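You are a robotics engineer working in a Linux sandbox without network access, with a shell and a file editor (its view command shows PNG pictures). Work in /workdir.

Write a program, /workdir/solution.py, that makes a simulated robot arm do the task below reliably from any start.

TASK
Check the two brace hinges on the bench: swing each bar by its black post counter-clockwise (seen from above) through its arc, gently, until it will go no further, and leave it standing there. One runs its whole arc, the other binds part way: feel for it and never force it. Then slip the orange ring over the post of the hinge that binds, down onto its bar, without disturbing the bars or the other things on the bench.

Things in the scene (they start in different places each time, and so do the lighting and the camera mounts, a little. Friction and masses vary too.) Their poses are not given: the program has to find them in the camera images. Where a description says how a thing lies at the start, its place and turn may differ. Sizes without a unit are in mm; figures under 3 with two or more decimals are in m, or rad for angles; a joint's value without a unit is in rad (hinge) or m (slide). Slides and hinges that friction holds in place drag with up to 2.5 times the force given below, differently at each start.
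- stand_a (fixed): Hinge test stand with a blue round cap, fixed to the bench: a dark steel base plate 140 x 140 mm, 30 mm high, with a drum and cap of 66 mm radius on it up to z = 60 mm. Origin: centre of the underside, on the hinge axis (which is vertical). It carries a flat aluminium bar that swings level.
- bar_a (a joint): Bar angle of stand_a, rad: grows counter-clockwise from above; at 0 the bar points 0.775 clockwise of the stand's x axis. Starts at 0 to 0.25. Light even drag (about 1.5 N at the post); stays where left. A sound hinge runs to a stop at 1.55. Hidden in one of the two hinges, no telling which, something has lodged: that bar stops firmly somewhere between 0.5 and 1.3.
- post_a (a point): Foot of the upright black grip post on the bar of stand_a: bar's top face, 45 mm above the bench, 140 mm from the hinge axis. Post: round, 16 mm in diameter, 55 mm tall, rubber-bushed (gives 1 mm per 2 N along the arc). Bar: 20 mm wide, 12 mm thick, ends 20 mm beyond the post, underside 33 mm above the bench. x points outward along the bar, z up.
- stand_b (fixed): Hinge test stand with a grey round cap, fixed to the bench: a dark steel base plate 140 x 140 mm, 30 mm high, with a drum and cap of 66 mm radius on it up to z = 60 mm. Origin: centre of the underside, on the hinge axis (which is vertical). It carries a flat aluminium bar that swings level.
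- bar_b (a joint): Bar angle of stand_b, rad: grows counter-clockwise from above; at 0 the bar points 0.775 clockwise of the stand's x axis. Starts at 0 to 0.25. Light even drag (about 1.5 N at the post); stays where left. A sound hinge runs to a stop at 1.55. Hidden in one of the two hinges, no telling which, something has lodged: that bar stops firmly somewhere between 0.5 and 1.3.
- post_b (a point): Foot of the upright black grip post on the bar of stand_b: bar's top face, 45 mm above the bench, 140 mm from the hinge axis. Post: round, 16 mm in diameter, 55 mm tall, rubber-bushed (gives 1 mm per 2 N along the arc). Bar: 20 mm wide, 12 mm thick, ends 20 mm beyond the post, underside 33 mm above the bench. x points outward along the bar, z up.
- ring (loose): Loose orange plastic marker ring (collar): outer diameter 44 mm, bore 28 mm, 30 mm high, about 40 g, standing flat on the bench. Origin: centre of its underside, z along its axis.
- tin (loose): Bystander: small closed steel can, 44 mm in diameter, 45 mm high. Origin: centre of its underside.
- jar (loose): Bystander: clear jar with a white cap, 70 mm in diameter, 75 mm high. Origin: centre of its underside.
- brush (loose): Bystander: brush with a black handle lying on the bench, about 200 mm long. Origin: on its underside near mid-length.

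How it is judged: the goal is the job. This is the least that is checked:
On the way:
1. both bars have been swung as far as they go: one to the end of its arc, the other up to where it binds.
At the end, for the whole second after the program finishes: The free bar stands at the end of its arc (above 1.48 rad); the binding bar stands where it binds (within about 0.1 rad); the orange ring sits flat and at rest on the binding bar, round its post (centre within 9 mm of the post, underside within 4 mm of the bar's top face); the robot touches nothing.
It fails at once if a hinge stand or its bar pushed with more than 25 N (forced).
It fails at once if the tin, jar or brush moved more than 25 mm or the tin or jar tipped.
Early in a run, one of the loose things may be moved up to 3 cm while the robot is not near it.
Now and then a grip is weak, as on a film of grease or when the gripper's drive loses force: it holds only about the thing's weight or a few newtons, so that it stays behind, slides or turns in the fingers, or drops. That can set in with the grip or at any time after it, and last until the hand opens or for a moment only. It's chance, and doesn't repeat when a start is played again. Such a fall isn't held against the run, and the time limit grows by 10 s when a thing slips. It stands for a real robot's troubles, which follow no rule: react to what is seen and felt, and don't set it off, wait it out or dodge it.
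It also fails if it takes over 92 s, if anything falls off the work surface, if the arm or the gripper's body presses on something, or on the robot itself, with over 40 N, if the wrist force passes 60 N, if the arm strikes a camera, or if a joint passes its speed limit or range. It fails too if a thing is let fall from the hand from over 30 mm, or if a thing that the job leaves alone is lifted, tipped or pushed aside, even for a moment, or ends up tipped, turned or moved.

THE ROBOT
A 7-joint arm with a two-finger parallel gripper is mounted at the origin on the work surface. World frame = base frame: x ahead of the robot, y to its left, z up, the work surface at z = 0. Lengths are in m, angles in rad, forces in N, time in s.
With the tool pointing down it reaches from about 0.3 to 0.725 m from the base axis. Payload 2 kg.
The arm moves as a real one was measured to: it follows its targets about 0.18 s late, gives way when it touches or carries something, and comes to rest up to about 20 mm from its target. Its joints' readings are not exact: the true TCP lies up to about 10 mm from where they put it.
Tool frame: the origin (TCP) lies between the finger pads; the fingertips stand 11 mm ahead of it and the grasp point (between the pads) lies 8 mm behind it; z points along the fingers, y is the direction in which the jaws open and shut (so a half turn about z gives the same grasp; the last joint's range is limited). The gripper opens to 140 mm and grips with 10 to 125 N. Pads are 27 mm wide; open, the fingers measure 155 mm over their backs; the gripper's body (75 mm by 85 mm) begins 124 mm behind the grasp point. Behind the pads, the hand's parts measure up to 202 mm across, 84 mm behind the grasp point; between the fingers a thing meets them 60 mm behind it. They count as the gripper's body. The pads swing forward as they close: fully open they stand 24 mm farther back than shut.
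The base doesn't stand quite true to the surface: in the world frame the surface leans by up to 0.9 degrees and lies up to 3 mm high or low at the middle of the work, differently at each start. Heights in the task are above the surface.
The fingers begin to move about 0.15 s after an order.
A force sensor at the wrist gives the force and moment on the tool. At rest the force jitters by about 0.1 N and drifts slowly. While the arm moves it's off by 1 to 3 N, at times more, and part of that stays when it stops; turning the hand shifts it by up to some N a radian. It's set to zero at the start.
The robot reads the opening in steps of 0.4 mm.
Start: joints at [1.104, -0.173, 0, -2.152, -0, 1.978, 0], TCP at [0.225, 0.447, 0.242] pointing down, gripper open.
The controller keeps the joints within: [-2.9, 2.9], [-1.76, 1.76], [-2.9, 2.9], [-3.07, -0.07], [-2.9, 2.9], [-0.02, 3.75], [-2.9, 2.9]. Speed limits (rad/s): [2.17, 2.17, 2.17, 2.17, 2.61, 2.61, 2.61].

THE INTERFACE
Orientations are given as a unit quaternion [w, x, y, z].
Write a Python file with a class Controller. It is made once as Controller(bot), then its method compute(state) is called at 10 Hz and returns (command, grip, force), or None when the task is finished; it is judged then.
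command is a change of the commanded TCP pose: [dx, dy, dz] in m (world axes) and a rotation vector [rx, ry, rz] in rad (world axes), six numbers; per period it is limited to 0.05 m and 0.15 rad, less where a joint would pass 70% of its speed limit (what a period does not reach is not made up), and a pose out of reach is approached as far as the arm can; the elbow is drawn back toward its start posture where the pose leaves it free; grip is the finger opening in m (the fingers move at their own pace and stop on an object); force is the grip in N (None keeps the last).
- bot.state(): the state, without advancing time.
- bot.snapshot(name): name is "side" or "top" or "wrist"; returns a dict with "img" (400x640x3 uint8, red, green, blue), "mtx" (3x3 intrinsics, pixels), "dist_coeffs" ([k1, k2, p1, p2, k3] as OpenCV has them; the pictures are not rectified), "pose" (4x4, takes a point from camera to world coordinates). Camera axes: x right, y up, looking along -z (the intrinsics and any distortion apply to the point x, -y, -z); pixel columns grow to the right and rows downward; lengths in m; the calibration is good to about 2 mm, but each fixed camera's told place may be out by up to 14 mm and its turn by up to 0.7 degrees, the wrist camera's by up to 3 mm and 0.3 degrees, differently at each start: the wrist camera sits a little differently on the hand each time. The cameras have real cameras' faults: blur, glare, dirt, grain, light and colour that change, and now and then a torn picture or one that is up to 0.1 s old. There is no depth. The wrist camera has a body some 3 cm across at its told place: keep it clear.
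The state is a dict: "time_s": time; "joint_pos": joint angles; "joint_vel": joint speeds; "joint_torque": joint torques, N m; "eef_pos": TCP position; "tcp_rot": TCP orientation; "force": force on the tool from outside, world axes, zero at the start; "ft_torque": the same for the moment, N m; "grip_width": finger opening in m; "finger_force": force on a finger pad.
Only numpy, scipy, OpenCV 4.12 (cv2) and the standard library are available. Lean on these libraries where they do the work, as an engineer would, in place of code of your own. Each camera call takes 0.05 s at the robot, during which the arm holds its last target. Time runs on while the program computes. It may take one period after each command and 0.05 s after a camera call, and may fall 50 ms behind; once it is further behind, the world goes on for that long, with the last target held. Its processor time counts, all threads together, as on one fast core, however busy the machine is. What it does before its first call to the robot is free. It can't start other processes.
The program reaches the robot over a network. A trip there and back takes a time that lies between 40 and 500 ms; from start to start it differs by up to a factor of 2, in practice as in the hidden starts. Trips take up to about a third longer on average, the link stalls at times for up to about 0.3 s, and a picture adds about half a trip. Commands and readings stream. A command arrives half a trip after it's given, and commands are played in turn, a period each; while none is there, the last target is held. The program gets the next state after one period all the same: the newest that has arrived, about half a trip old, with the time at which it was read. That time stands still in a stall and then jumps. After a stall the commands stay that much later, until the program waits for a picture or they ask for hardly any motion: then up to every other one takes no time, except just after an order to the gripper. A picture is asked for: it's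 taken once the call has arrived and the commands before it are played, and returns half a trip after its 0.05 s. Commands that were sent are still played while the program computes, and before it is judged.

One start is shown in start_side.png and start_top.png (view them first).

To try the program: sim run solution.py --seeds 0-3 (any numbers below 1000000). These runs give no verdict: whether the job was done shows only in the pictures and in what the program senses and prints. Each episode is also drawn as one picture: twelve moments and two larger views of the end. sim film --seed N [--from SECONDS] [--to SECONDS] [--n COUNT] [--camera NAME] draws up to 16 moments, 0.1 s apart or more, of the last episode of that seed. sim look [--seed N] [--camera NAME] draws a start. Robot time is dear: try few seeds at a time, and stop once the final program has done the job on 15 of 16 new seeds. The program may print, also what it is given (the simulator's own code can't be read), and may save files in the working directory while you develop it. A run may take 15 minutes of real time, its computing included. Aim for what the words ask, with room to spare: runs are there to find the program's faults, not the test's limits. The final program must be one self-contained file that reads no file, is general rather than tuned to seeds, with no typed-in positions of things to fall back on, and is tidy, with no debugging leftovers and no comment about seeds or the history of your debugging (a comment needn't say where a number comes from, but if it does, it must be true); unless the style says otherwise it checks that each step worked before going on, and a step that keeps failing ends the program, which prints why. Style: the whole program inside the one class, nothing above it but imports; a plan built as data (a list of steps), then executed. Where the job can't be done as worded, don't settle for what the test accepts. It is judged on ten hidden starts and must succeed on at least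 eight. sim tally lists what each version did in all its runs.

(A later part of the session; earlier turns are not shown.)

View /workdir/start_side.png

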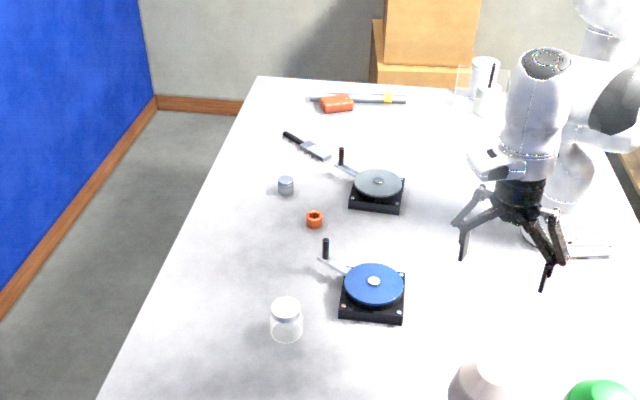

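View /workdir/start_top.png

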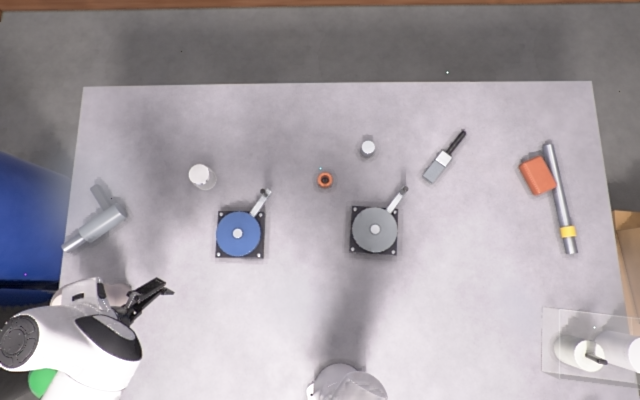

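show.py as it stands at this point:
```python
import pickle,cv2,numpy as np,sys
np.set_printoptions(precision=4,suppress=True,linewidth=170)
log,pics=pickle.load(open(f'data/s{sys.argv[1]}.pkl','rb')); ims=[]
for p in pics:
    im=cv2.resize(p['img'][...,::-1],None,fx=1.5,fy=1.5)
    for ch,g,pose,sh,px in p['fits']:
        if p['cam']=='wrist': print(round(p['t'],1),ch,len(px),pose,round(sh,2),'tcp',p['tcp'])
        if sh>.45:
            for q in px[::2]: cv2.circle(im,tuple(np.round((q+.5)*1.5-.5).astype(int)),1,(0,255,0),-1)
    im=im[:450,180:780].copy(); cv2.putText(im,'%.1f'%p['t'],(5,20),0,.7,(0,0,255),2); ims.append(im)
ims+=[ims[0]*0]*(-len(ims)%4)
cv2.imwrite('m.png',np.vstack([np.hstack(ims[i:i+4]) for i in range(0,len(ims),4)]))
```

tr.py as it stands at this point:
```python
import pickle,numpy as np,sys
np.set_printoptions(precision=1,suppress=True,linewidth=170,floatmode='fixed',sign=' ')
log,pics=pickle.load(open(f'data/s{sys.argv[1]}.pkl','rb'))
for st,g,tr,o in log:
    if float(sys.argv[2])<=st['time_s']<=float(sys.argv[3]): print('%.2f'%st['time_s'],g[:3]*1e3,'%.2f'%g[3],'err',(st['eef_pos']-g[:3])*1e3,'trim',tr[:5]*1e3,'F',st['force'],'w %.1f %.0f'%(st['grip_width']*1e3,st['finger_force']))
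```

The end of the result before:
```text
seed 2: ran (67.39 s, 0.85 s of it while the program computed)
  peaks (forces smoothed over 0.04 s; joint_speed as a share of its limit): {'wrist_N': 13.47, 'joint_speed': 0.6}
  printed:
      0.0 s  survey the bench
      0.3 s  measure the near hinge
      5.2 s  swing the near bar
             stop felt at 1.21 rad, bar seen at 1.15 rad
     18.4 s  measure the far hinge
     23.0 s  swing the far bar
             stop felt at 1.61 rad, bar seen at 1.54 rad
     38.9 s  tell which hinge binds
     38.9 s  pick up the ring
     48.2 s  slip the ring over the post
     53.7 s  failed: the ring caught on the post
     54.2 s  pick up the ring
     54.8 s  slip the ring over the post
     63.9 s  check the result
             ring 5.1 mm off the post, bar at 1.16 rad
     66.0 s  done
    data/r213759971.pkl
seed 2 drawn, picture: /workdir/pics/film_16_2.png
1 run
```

```bash
cd /workdir; python3 show.py 2; python3 tr.py 2 5 16
```

```bash
cd /workdir; python3 tr.py 2 42 64
```

View /workdir/m.png

View /workdir/pics/film_16_2.png

```text
5.2 dark 124 [ 0.4275  0.1783 -0.0088 -0.2152] 0.59 tcp [0.5067 0.0216 0.2087]
5.2 dark 124 [ 0.432   0.1737  0.0007 -0.264 ] 0.35 tcp [0.5067 0.0216 0.2087]
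5.2 dark 124 [ 0.4283  0.1776 -0.0063 -0.2034] 0.56 tcp [0.5067 0.0216 0.2087]
5.2 dark 28 [ 0.5197  0.0714  0.0362 -0.    ] 0.61 tcp [0.5067 0.0216 0.2087]
5.2 orange 46 [ 0.612  -0.0059 -0.0096 -0.0001] 0.76 tcp [0.5067 0.0216 0.2087]
18.4 dark 124 [ 0.4282  0.1844 -0.0078 -0.1898] 0.57 tcp [0.6193 0.1897 0.1976]
18.4 dark 124 [ 0.4288  0.1844 -0.0059 -0.1963] 0.58 tcp [0.6193 0.1897 0.1976]
18.4 dark 124 [ 0.4281  0.1844 -0.0078 -0.1899] 0.57 tcp [0.6193 0.1897 0.1976]
18.4 dark 26 [0.5654 0.2089 0.039  0.    ] 0.69 tcp [0.6193 0.1897 0.1976]
23.0 dark 124 [ 0.456  -0.2016 -0.012  -0.2278] 0.65 tcp [ 0.5511 -0.3405  0.2054]
23.0 dark 124 [ 0.4563 -0.2018 -0.011  -0.2355] 0.74 tcp [ 0.5511 -0.3405  0.2054]
23.0 dark 124 [ 0.4565 -0.202  -0.0109 -0.2058] 0.73 tcp [ 0.5511 -0.3405  0.2054]
23.0 dark 28 [ 0.5515 -0.3042  0.034  -0.    ] 0.57 tcp [ 0.5511 -0.3405  0.2054]
23.0 orange 50 [ 0.5991 -0.0073 -0.0116  0.0004] 0.34 tcp [ 0.5511 -0.3405  0.2054]
23.0 orange 50 [ 0.599  -0.007  -0.0116  0.0004] 0.34 tcp [ 0.5511 -0.3405  0.2054]
38.9 dark 124 [ 0.4591 -0.1955 -0.0095 -0.2036] 0.68 tcp [ 0.6222 -0.1448  0.1973]
38.9 dark 124 [ 0.4594 -0.1958 -0.0095 -0.2728] 0.58 tcp [ 0.6222 -0.1448  0.1973]
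38.9 dark 124 [ 0.4592 -0.1955 -0.0093 -0.2041] 0.69 tcp [ 0.6222 -0.1448  0.1973]
38.9 dark 28 [ 0.5774 -0.1211  0.0357 -0.    ] 0.68 tcp [ 0.6222 -0.1448  0.1973]
40.5 orange 40 [ 0.6043 -0.0009 -0.0051 -0.    ] 1.0 tcp [ 0.6472 -0.0059  0.1366]
48.2 orange 44 [0.6128 0.0013 0.117  0.0009] 0.91 tcp [ 0.6099 -0.0038  0.1375]
49.8 orange 44 [0.6056 0.1807 0.1026 0.0006] 0.91 tcp [0.5999 0.1789 0.125 ]
49.8 dark 30 [0.5638 0.2097 0.0391 0.    ] 0.62 tcp [0.5999 0.1789 0.125 ]
54.8 orange 44 [0.5671 0.2105 0.1226 0.0006] 0.95 tcp [0.5616 0.2092 0.1439]
56.1 orange 44 [0.6048 0.1793 0.1065 0.0005] 0.91 tcp [0.5989 0.1781 0.1287]
56.1 dark 30 [0.5634 0.2094 0.0391 0.    ] 0.73 tcp [0.5989 0.1781 0.1287]
62.2 orange 44 [0.5641 0.2105 0.0433 0.0006] 0.89 tcp [0.5593 0.209  0.0632]
65.5 dark 124 [ 0.4284  0.184  -0.007  -0.1897] 0.6 tcp [0.6161 0.1777 0.2052]
65.5 dark 124 [ 0.4287  0.1841 -0.0061 -0.192 ] 0.61 tcp [0.6161 0.1777 0.2052]
65.5 dark 124 [ 0.4308  0.1848 -0.0046 -0.1588] 0.56 tcp [0.6161 0.1777 0.2052]
65.5 dark 28 [0.5679 0.2071 0.0389 0.    ] 0.5 tcp [0.6161 0.1777 0.2052]
66.0 dark 124 [ 0.4284  0.184  -0.0074 -0.1894] 0.6 tcp [0.6162 0.1777 0.2055]
66.0 dark 124 [ 0.4288  0.1842 -0.0063 -0.1923] 0.6 tcp [0.6162 0.1777 0.2055]
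66.0 dark 124 [ 0.4311  0.1849 -0.0045 -0.1545] 0.54 tcp [0.6162 0.1777 0.2055]
66.0 dark 28 [0.5681 0.2119 0.0376 0.0001] 0.57 tcp [0.6162 0.1777 0.2055]
66.0 orange 40 [0.5657 0.2075 0.0398 0.0001] 1.0 tcp [0.6162 0.1777 0.2055]
5.38 [ 509.0   30.0  196.4] -0.89 err [-2.3 -8.4 12.4] trim [ 0.0  0.0  0.0  0.0  0.0] F [-1.6 -0.4  0.1] w 0.0 0
5.48 [ 506.1   34.6  182.1] -0.90 err [  0.5 -12.8  26.5] trim [ 0.0  0.0  0.0  0.0  0.0] F [-1.7  0.1  0.3] w 0.0 0
5.59 [ 502.9   39.8  165.8] -0.92 err [  4.0 -17.1  41.4] trim [ 0.0  0.0  0.0  0.0  0.0] F [-2.3  0.1  1.0] w 0.0 0
5.69 [ 499.6   45.1  149.4] -0.94 err [  8.4 -19.7  52.3] trim [ 0.0  0.0  0.0  0.0  0.0] F [-0.8 -0.4  0.9] w 0.0 0
5.79 [ 496.8   49.7  135.2] -0.95 err [ 11.0 -19.9  54.8] trim [ 0.0  0.0  0.0  0.0  0.0] F [-1.1  0.1  0.4] w 0.0 0
5.89 [ 494.7   52.9  125.1] -0.96 err [ 10.6 -17.5  48.4] trim [ 0.0  0.0  0.0  0.0  0.0] F [-0.8 -2.0  0.7] w 0.0 0
5.99 [ 494.0   54.1  121.2] -0.97 err [  7.8 -13.2  34.6] trim [ 0.0  0.0  0.0  0.0  0.0] F [-1.7  0.1 -0.7] w 0.0 0
6.08 [ 494.0   54.1  121.2] -0.97 err [ 4.6 -8.8 20.0] trim [ 0.0  0.0  0.0  0.0  0.0] F [-3.2 -0.5 -0.1] w 0.0 0
6.18 [ 494.0   54.1  121.2] -0.97 err [ 1.4 -5.3  7.5] trim [ 0.0  0.0  0.0  0.0  0.0] F [-2.2  0.9 -0.8] w 0.0 0
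6.29 [ 494.0   54.1  121.2] -0.97 err [-0.8 -3.2 -0.1] trim [ 0.0  0.0  0.0  0.0  0.0] F [-1.9 -0.1 -0.8] w 0.0 0
6.39 [ 494.0   54.1  121.2] -0.97 err [-1.4 -2.9 -1.8] trim [ 0.3  0.6  0.4  3.1 -2.5] F [-1.8 -0.2 -0.6] w 0.0 0
6.48 [ 494.0   54.1  121.2] -0.97 err [-1.0 -3.3 -1.7] trim [ 0.5  1.3  0.7  6.0 -4.9] F [-1.7 -0.2  0.5] w 0.0 0
6.58 [ 494.0   54.1  121.2] -0.97 err [-0.7 -3.8 -1.7] trim [ 0.6  2.0  1.0  8.9 -7.2] F [-1.6 -0.6 -0.3] w 0.0 0
6.68 [ 494.0   54.1  121.2] -0.97 err [-0.2 -3.6 -1.5] trim [ 0.7  2.7  1.4 11.6 -9.2] F [-2.0 -0.2 -0.4] w 0.0 0
6.78 [ 494.0   54.1  121.2] -0.97 err [ 0.4 -2.9 -1.4] trim [  0.6   3.3   1.6  13.8 -11.0] F [-1.6 -0.5 -0.2] w 0.0 0
6.88 [ 494.0   54.1  121.2] -0.97 err [ 1.1 -2.0 -1.2] trim [  0.4   3.7   1.9  15.8 -12.5] F [-1.5 -0.4  0.4] w 0.0 0
6.99 [ 494.0   54.1  116.2] -0.97 err [ 1.7 -1.0  4.0] trim [  0.0   3.9   1.9  17.3 -13.7] F [-1.9 -0.6  0.3] w 0.0 0
7.09 [ 494.0   54.1  111.2] -0.97 err [ 2.1 -0.3  9.1] trim [ -0.4   3.9   1.9  18.5 -14.7] F [-1.8 -0.3 -0.0] w 0.0 0
7.18 [ 494.0   54.1  106.2] -0.97 err [  2.5   0.3  14.0] trim [ -0.9   3.9   1.9  19.5 -15.5] F [-1.8 -0.3  0.6] w 0.0 0
7.28 [ 494.0   54.1  101.2] -0.97 err [  2.7   0.7  17.5] trim [ -1.4   3.8   1.9  20.2 -15.8] F [-2.0 -0.6  1.0] w 0.0 0
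7.38 [ 494.0   54.1   96.2] -0.97 err [  1.9   0.8  19.7] trim [ -1.8   3.6   1.9  20.6 -15.7] F [-2.0  0.1  0.6] w 0.0 0
7.49 [ 494.0   54.1   91.2] -0.97 err [-0.0  0.8 20.0] trim [ -1.8   3.4   1.9  20.8 -15.1] F [-1.6 -0.2  0.4] w 0.0 0
7.58 [ 494.0   54.1   86.2] -0.97 err [-1.4  0.7 21.0] trim [ -1.5   3.3   1.9  20.9 -14.4] F [-1.4 -0.4  0.9] w 0.0 0
7.69 [ 494.0   54.1   81.2] -0.97 err [-2.4  0.5 20.9] trim [ -1.0   3.2   1.9  20.9 -13.7] F [-2.1 -0.4  0.0] w 0.0 0
7.79 [ 494.0   54.1   76.2] -0.97 err [-2.9  0.4 21.0] trim [ -0.5   3.1   1.9  20.8 -12.9] F [-2.4  0.2  0.2] w 0.0 0
7.88 [ 494.0   54.1   76.2] -0.97 err [-2.9  0.3 16.4] trim [  0.1   3.1   1.9  20.8 -12.2] F [-2.3 -1.1  0.4] w 0.0 0
7.99 [ 494.0   54.1   76.2] -0.97 err [-2.6  0.2 11.0] trim [  0.6   3.0   1.9  20.8 -11.6] F [-2.6  0.2  0.4] w 0.0 0
8.08 [ 494.0   54.1   76.2] -0.97 err [-2.2  0.1  6.5] trim [  1.1   3.0   1.9  20.8 -11.1] F [-2.0  0.3  0.5] w 0.0 0
8.18 [ 494.0   54.1   76.2] -0.97 err [-2.2 -0.1  3.0] trim [  1.5   3.0   1.9  20.8 -11.0] F [-1.7 -0.9  0.1] w 0.0 0
8.29 [ 496.6   55.6   76.2] -0.95 err [-5.1 -1.7  1.3] trim [  1.6   2.8   1.6  20.9 -11.2] F [-1.9  0.1 -0.2] w 0.0 0
8.38 [ 499.2   57.1   76.2] -0.93 err [-7.7 -3.3  1.2] trim [  1.8   2.7   1.4  21.0 -11.3] F [-2.0 -0.4  0.4] w 0.0 0
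8.48 [ 501.8   58.7   76.2] -0.90 err [-10.2  -4.8   1.2] trim [  1.9   2.5   1.1  21.1 -11.5] F [-1.6 -0.5  0.0] w 0.0 0
8.59 [ 504.4   60.3   76.2] -0.88 err [-12.3  -5.6   1.3] trim [  2.1   2.2   0.9  21.2 -11.4] F [-1.6 -0.5 -0.8] w 0.0 0
8.69 [ 506.9   61.9   76.2] -0.86 err [-13.9  -6.0   1.6] trim [  2.4   1.7   0.5  21.2 -11.1] F [-1.9 -0.7 -0.3] w 0.0 0
8.79 [ 509.3   63.7   76.2] -0.84 err [-14.3  -6.4   1.8] trim [  2.7   1.3   0.2  21.2 -10.5] F [-1.8 -0.5  0.8] w 0.0 0
8.88 [ 511.8   65.5   76.2] -0.82 err [-14.3  -7.0   1.8] trim [ 3.0  0.9 -0.2 21.3 -9.8] F [-2.1 -0.4  0.1] w 0.0 0
8.98 [ 514.2   67.3   76.2] -0.80 err [-13.7  -7.6   1.5] trim [ 3.3  0.5 -0.5 21.3 -8.9] F [-2.2 -0.6  0.2] w 0.0 0
9.08 [ 516.5   69.2   76.2] -0.78 err [-13.1  -8.2   0.9] trim [ 3.5  0.3 -0.7 21.3 -8.0] F [-3.7 -0.6  1.6] w -0.0 1
9.19 [ 518.9   71.1   76.2] -0.75 err [-12.6  -8.3   1.0] trim [ 3.7  0.0 -0.8 21.1 -6.7] F [-3.2  0.0  1.3] w -0.0 1
9.29 [ 521.1   73.1   76.2] -0.73 err [-12.5  -8.6   0.9] trim [ 3.9 -0.2 -1.0 20.9 -5.3] F [-3.6 -0.5  2.0] w -0.0 1
9.39 [ 523.4   75.1   76.2] -0.71 err [-12.0  -8.8   0.9] trim [ 4.1 -0.4 -1.2 20.6 -3.7] F [-3.9 -0.5  2.7] w -0.0 1
9.49 [ 525.6   77.2   76.2] -0.69 err [-11.4  -9.0   0.7] trim [ 4.3 -0.6 -1.3 20.3 -1.9] F [-3.9 -0.5  1.9] w -0.0 1
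9.59 [ 527.7   79.3   76.2] -0.67 err [-10.5  -9.3   0.4] trim [ 4.4 -0.7 -1.4 19.9  0.2] F [-4.3 -1.1  1.7] w -0.0 1
9.62 [ 529.8   81.5   76.2] -0.65 err [-11.8 -11.0   0.3] trim [ 4.5 -0.8 -1.5 19.5  2.2] F [-4.0 -0.9  1.4] w -0.0 1
9.79 [ 531.9   83.7   76.2] -0.63 err [ -8.1 -10.9  -0.8] trim [ 4.2 -0.6 -1.3 19.0  4.6] F [-3.5 -1.7  1.4] w -0.0 1
9.89 [ 533.9   86.0   76.2] -0.60 err [ -6.5 -11.7  -1.5] trim [ 3.8 -0.2 -1.0 18.6  7.1] F [-2.5 -1.5 -0.0] w -0.0 1
9.98 [ 535.8   88.3   76.2] -0.58 err [ -5.3 -13.0  -2.2] trim [ 3.1  0.4 -0.6 18.1  9.7] F [-2.4 -2.0  1.0] w -0.0 1
10.08 [ 537.7   90.6   76.2] -0.56 err [ -4.4 -14.0  -2.8] trim [ 2.2  1.0 -0.0 17.6 12.0] F [-2.2 -2.3  0.6] w -0.0 1
10.18 [ 539.6   93.0   76.2] -0.54 err [ -4.1 -14.3  -2.9] trim [  1.3   1.7   0.5  17.1  14.1] F [-2.5 -3.0  0.0] w -0.0 1
10.28 [ 541.4   95.4   76.2] -0.52 err [ -3.8 -14.2  -2.7] trim [  0.4   2.3   1.1  16.6  15.9] F [-1.2 -2.8 -0.7] w -0.0 1
10.38 [ 543.1   97.9   76.2] -0.50 err [ -3.6 -14.3  -2.7] trim [-0.5  2.9  1.6 16.0 17.6] F [-1.5 -2.4 -0.4] w -0.0 1
10.48 [ 544.8  100.4   76.2] -0.48 err [ -3.3 -14.3  -2.6] trim [-1.4  3.5  2.1 15.3 19.1] F [-1.1 -3.1 -1.4] w -0.0 1
10.59 [ 546.5  102.9   76.2] -0.45 err [ -3.0 -14.2  -2.5] trim [-2.3  4.1  2.6 14.6 20.4] F [-0.3 -3.4 -1.5] w -0.0 1
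10.69 [ 548.1  105.5   76.2] -0.43 err [ -2.7 -14.2  -2.4] trim [-3.2  4.6  3.1 13.8 21.8] F [ 1.1 -2.6 -1.7] w -0.0 2
10.78 [ 549.6  108.1   76.2] -0.41 err [ -2.6 -14.5  -2.4] trim [-4.1  5.1  3.6 12.8 23.0] F [ 0.6 -3.9 -2.1] w -0.0 2
10.89 [ 551.1  110.7   76.2] -0.39 err [ -2.2 -14.3  -2.3] trim [-5.0  5.6  4.0 11.8 24.3] F [ 0.8 -4.0 -1.8] w -0.0 2
10.98 [ 552.5  113.3   76.2] -0.37 err [ -2.0 -14.5  -2.2] trim [-6.0  6.0  4.5 10.6 25.5] F [ 1.9 -3.7 -3.3] w -0.0 2
11.09 [ 553.8  116.0   76.2] -0.35 err [ -1.6 -14.3  -2.2] trim [-6.9  6.5  4.9  9.3 26.8] F [ 1.4 -4.0 -3.2] w -0.0 2
11.18 [ 555.2  118.8   76.2] -0.33 err [ -1.4 -14.6  -2.1] trim [-7.8  6.9  5.3  8.0 28.0] F [ 2.5 -4.5 -3.7] w -0.0 2
11.28 [ 556.4  121.5   76.2] -0.30 err [ -1.1 -14.7  -2.0] trim [-8.8  7.3  5.7  6.7 29.3] F [ 2.1 -3.9 -3.8] w -0.0 3
11.38 [ 557.6  124.3   76.2] -0.28 err [ -0.7 -14.6  -1.9] trim [-9.7  7.7  6.1  5.7 30.7] F [ 3.3 -5.5 -4.9] w -0.0 3
11.48 [ 558.7  127.1   76.2] -0.26 err [ -0.3 -14.4  -1.8] trim [-10.7   8.0   6.5   4.8  32.2] F [ 3.8 -4.4 -4.8] w -0.0 3
11.58 [ 559.8  129.9   76.2] -0.24 err [  0.2 -14.3  -1.7] trim [-11.7   8.4   6.8   4.1  33.8] F [ 4.8 -4.9 -6.1] w -0.0 3
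11.68 [ 560.8  132.8   76.2] -0.22 err [  0.6 -14.1  -1.7] trim [-12.7   8.7   7.2   3.4  35.5] F [ 4.4 -5.0 -5.9] w -0.0 3
11.78 [ 561.7  135.6   76.2] -0.20 err [  1.0 -13.8  -1.5] trim [-13.7   9.0   7.5   2.9  37.2] F [ 5.4 -4.8 -5.3] w -0.0 3
11.88 [ 562.6  138.5   76.2] -0.18 err [  1.4 -13.6  -1.5] trim [-14.8   9.3   7.8   2.3  39.0] F [ 5.8 -5.3 -5.8] w -0.0 3
11.99 [ 563.4  141.4   76.2] -0.15 err [  2.0 -13.1  -1.4] trim [-15.8   9.5   8.1   1.8  40.9] F [ 5.9 -4.8 -5.6] w -0.0 4
12.08 [ 564.2  144.3   76.2] -0.13 err [  2.3 -13.0  -1.3] trim [-16.9   9.8   8.3   1.3  42.9] F [ 6.7 -4.1 -5.9] w -0.0 4
12.19 [ 564.9  147.3   76.2] -0.11 err [  2.5 -12.2  -0.9] trim [-18.0  10.0   8.5   0.8  44.8] F [ 7.1 -4.7 -5.3] w -0.0 4
12.28 [ 565.5  150.2   76.2] -0.09 err [  2.1 -12.0   0.0] trim [-18.9  10.1   8.5   0.2  46.5] F [ 6.1 -5.1 -3.2] w -0.0 3
12.38 [ 566.1  153.2   76.2] -0.07 err [ -1.1 -10.2   2.1] trim [-19.1  10.2   8.1  -0.2  46.9] F [ 1.3 -2.8  0.8] w -0.0 1
12.48 [ 566.6  156.2   76.2] -0.05 err [-6.6 -7.7  3.0] trim [-18.1  10.0   7.5  -0.2  45.2] F [ 0.8 -3.7  0.6] w -0.0 1
12.59 [ 567.1  159.1   76.2] -0.03 err [-10.0  -5.0   3.4] trim [-16.3   9.9   6.8  -0.1  42.6] F [ 0.1 -3.0 -0.1] w -0.0 1
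12.68 [ 567.4  162.1   76.2] -0.00 err [-11.5  -4.8   3.7] trim [-14.3   9.8   6.0   0.1  39.9] F [ 0.1 -2.4  0.7] w -0.0 1
12.78 [ 567.7  165.1   76.2] 0.02 err [-12.3  -5.0   4.0] trim [-12.0   9.7   5.2   0.2  37.3] F [ 0.7 -1.7  0.2] w -0.0 1
12.89 [ 568.0  168.2   76.2] 0.04 err [-12.6  -5.8   4.4] trim [-9.7  9.7  4.3  0.2 34.8] F [-0.5 -1.5 -0.3] w -0.0 1
12.99 [ 568.2  171.2   76.2] 0.06 err [-12.3  -6.6   4.5] trim [-7.4  9.7  3.4  0.2 32.4] F [-0.2 -2.8  0.0] w -0.0 1
13.09 [ 568.3  174.2   76.2] 0.08 err [-11.7  -6.9   4.2] trim [-5.2  9.8  2.6  0.1 30.0] F [-1.4 -2.1  1.3] w -0.0 1
13.19 [ 568.4  177.2   76.2] 0.10 err [-11.3  -6.7   4.2] trim [-3.0  9.9  1.8 -0.0 27.6] F [-1.9 -3.1  1.2] w -0.0 1
13.29 [ 568.3  180.2   76.2] 0.12 err [-10.8  -6.2   4.1] trim [-0.9 10.0  1.0 -0.2 25.0] F [-2.6 -1.5  2.2] w -0.0 1
13.38 [ 568.3  183.2   76.2] 0.15 err [-9.8 -6.4  3.8] trim [ 1.0 10.2  0.2 -0.5 22.4] F [-2.1 -2.4  1.1] w -0.0 1
13.49 [ 568.1  186.2   76.2] 0.17 err [-7.8 -5.6  2.9] trim [ 2.5 10.4 -0.4 -0.9 20.0] F [-2.6 -2.3  1.7] w -0.0 1
13.59 [ 567.9  189.3   76.2] 0.19 err [-5.9 -5.5  2.1] trim [ 3.6 10.6 -0.8 -1.5 17.7] F [-3.4 -3.3  1.1] w -0.0 1
13.68 [ 567.7  192.3   76.2] 0.21 err [-4.0 -5.7  1.3] trim [ 4.4 10.7 -1.1 -2.1 15.5] F [-2.0 -2.8  1.7] w -0.0 1
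13.79 [ 567.3  195.3   76.2] 0.23 err [-2.1 -5.6  0.4] trim [ 4.8 10.8 -1.1 -2.5 13.5] F [-2.9 -3.8  2.4] w -0.0 1
13.88 [ 566.9  198.3   76.2] 0.25 err [-0.7 -6.8 -0.0] trim [ 5.1 10.9 -1.1 -2.7 11.7] F [-2.9 -3.7  0.9] w -0.0 2
13.99 [ 566.5  201.0   76.2] 0.27 err [ 0.5 -8.5 -0.6] trim [ 5.2 10.9 -1.0 -2.3 10.1] F [-3.1 -4.8  2.7] w -0.0 2
14.09 [ 566.2  202.9   76.2] 0.29 err [ 1.2 -9.4 -0.7] trim [ 5.2 10.9 -0.9 -1.6  8.7] F [-2.6 -5.9  3.1] w -0.0 2
14.18 [ 565.9  204.7   76.2] 0.30 err [  1.6 -10.4  -0.5] trim [ 5.3 10.9 -0.8 -0.5  7.6] F [-2.4 -6.0  2.4] w -0.0 2
14.29 [ 565.6  205.9   76.2] 0.31 err [  2.0 -10.7  -0.4] trim [ 5.4 10.9 -0.7  1.0  6.6] F [-2.0 -6.6  1.7] w -0.0 3
14.39 [ 565.5  206.7   76.2] 0.31 err [  2.2 -10.8  -0.4] trim [ 5.4 10.9 -0.6  2.6  5.8] F [-1.8 -7.7  2.1] w -0.0 3
14.49 [ 565.3  207.4   76.2] 0.32 err [  2.4 -11.1  -0.3] trim [ 5.4 10.9 -0.6  4.4  5.1] F [-1.2 -7.6  2.1] w -0.0 3
14.59 [ 565.2  208.2   76.2] 0.32 err [  2.7 -11.5  -0.3] trim [ 5.4 10.9 -0.5  6.2  4.4] F [-1.5 -7.5  2.2] w -0.0 3
14.68 [ 565.0  208.9   76.2] 0.33 err [  2.9 -12.0  -0.3] trim [ 5.5 11.0 -0.4  8.0  3.7] F [-0.9 -7.9  1.8] w -0.0 3
14.78 [ 564.8  209.6   76.2] 0.33 err [  3.0 -12.6  -0.3] trim [ 5.5 11.0 -0.4  9.8  3.0] F [-0.9 -7.9  1.4] w -0.0 3
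14.89 [ 564.7  210.4   76.2] 0.34 err [  3.2 -13.2  -0.2] trim [ 5.5 11.0 -0.3 11.6  2.4] F [-0.6 -7.8  1.2] w -0.0 4
14.98 [ 564.7  210.4   76.2] 0.34 err [  3.2 -13.0  -0.2] trim [ 5.5 11.0 -0.3 13.4  1.7] F [-0.6 -8.3  1.3] w -0.0 4
15.09 [ 564.5  211.1   76.2] 0.35 err [  3.4 -13.6  -0.2] trim [ 5.4 11.0 -0.2 15.2  1.1] F [-0.7 -8.0  1.2] w -0.0 4
15.19 [ 564.5  211.1   76.2] 0.35 err [  3.5 -13.6  -0.2] trim [ 5.4 10.9 -0.2 17.1  0.5] F [ 0.0 -8.0  0.7] w -0.0 4
15.28 [ 564.3  211.8   76.2] 0.35 err [  3.7 -14.4  -0.2] trim [ 5.4 10.9 -0.2 19.0 -0.1] F [-0.1 -7.9  1.2] w -0.0 4
15.39 [ 564.3  211.8   76.2] 0.35 err [  3.7 -14.4  -0.2] trim [ 5.4 10.9 -0.1 21.0 -0.6] F [ 0.3 -8.0  1.0] w -0.0 4
15.49 [ 564.7  208.0   76.2] 0.32 err [  3.3 -10.6  -0.2] trim [ 5.4 10.9 -0.1 21.0 -0.6] F [ 0.4 -7.9  1.3] w -0.0 4
15.59 [ 565.7  198.9   76.2] 0.26 err [ 2.4 -1.5 -0.1] trim [ 5.4 10.9 -0.1 21.0 -0.6] F [ 0.4 -7.8  1.1] w -0.0 4
15.69 [ 566.9  188.0   76.2] 0.18 err [ 1.3  9.1 -0.2] trim [ 5.4 10.9 -0.1 21.0 -0.6] F [ 0.1 -7.0  1.2] w -0.0 3
15.79 [ 567.9  178.9   76.2] 0.11 err [ 0.6 17.3 -0.2] trim [ 5.4 10.9 -0.1 21.0 -0.6] F [-1.6 -5.7  1.6] w -0.0 3
15.89 [ 568.3  175.1   76.2] 0.09 err [ 0.6 19.2 -0.4] trim [ 5.4 10.9 -0.1 21.0 -0.6] F [-2.1 -3.4  1.1] w -0.0 1
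15.98 [ 568.3  175.1   76.2] 0.09 err [ 1.4 16.5 -0.6] trim [ 5.4 10.9 -0.1 21.0 -0.6] F [-0.8 -1.7 -0.2] w -0.0 0
```

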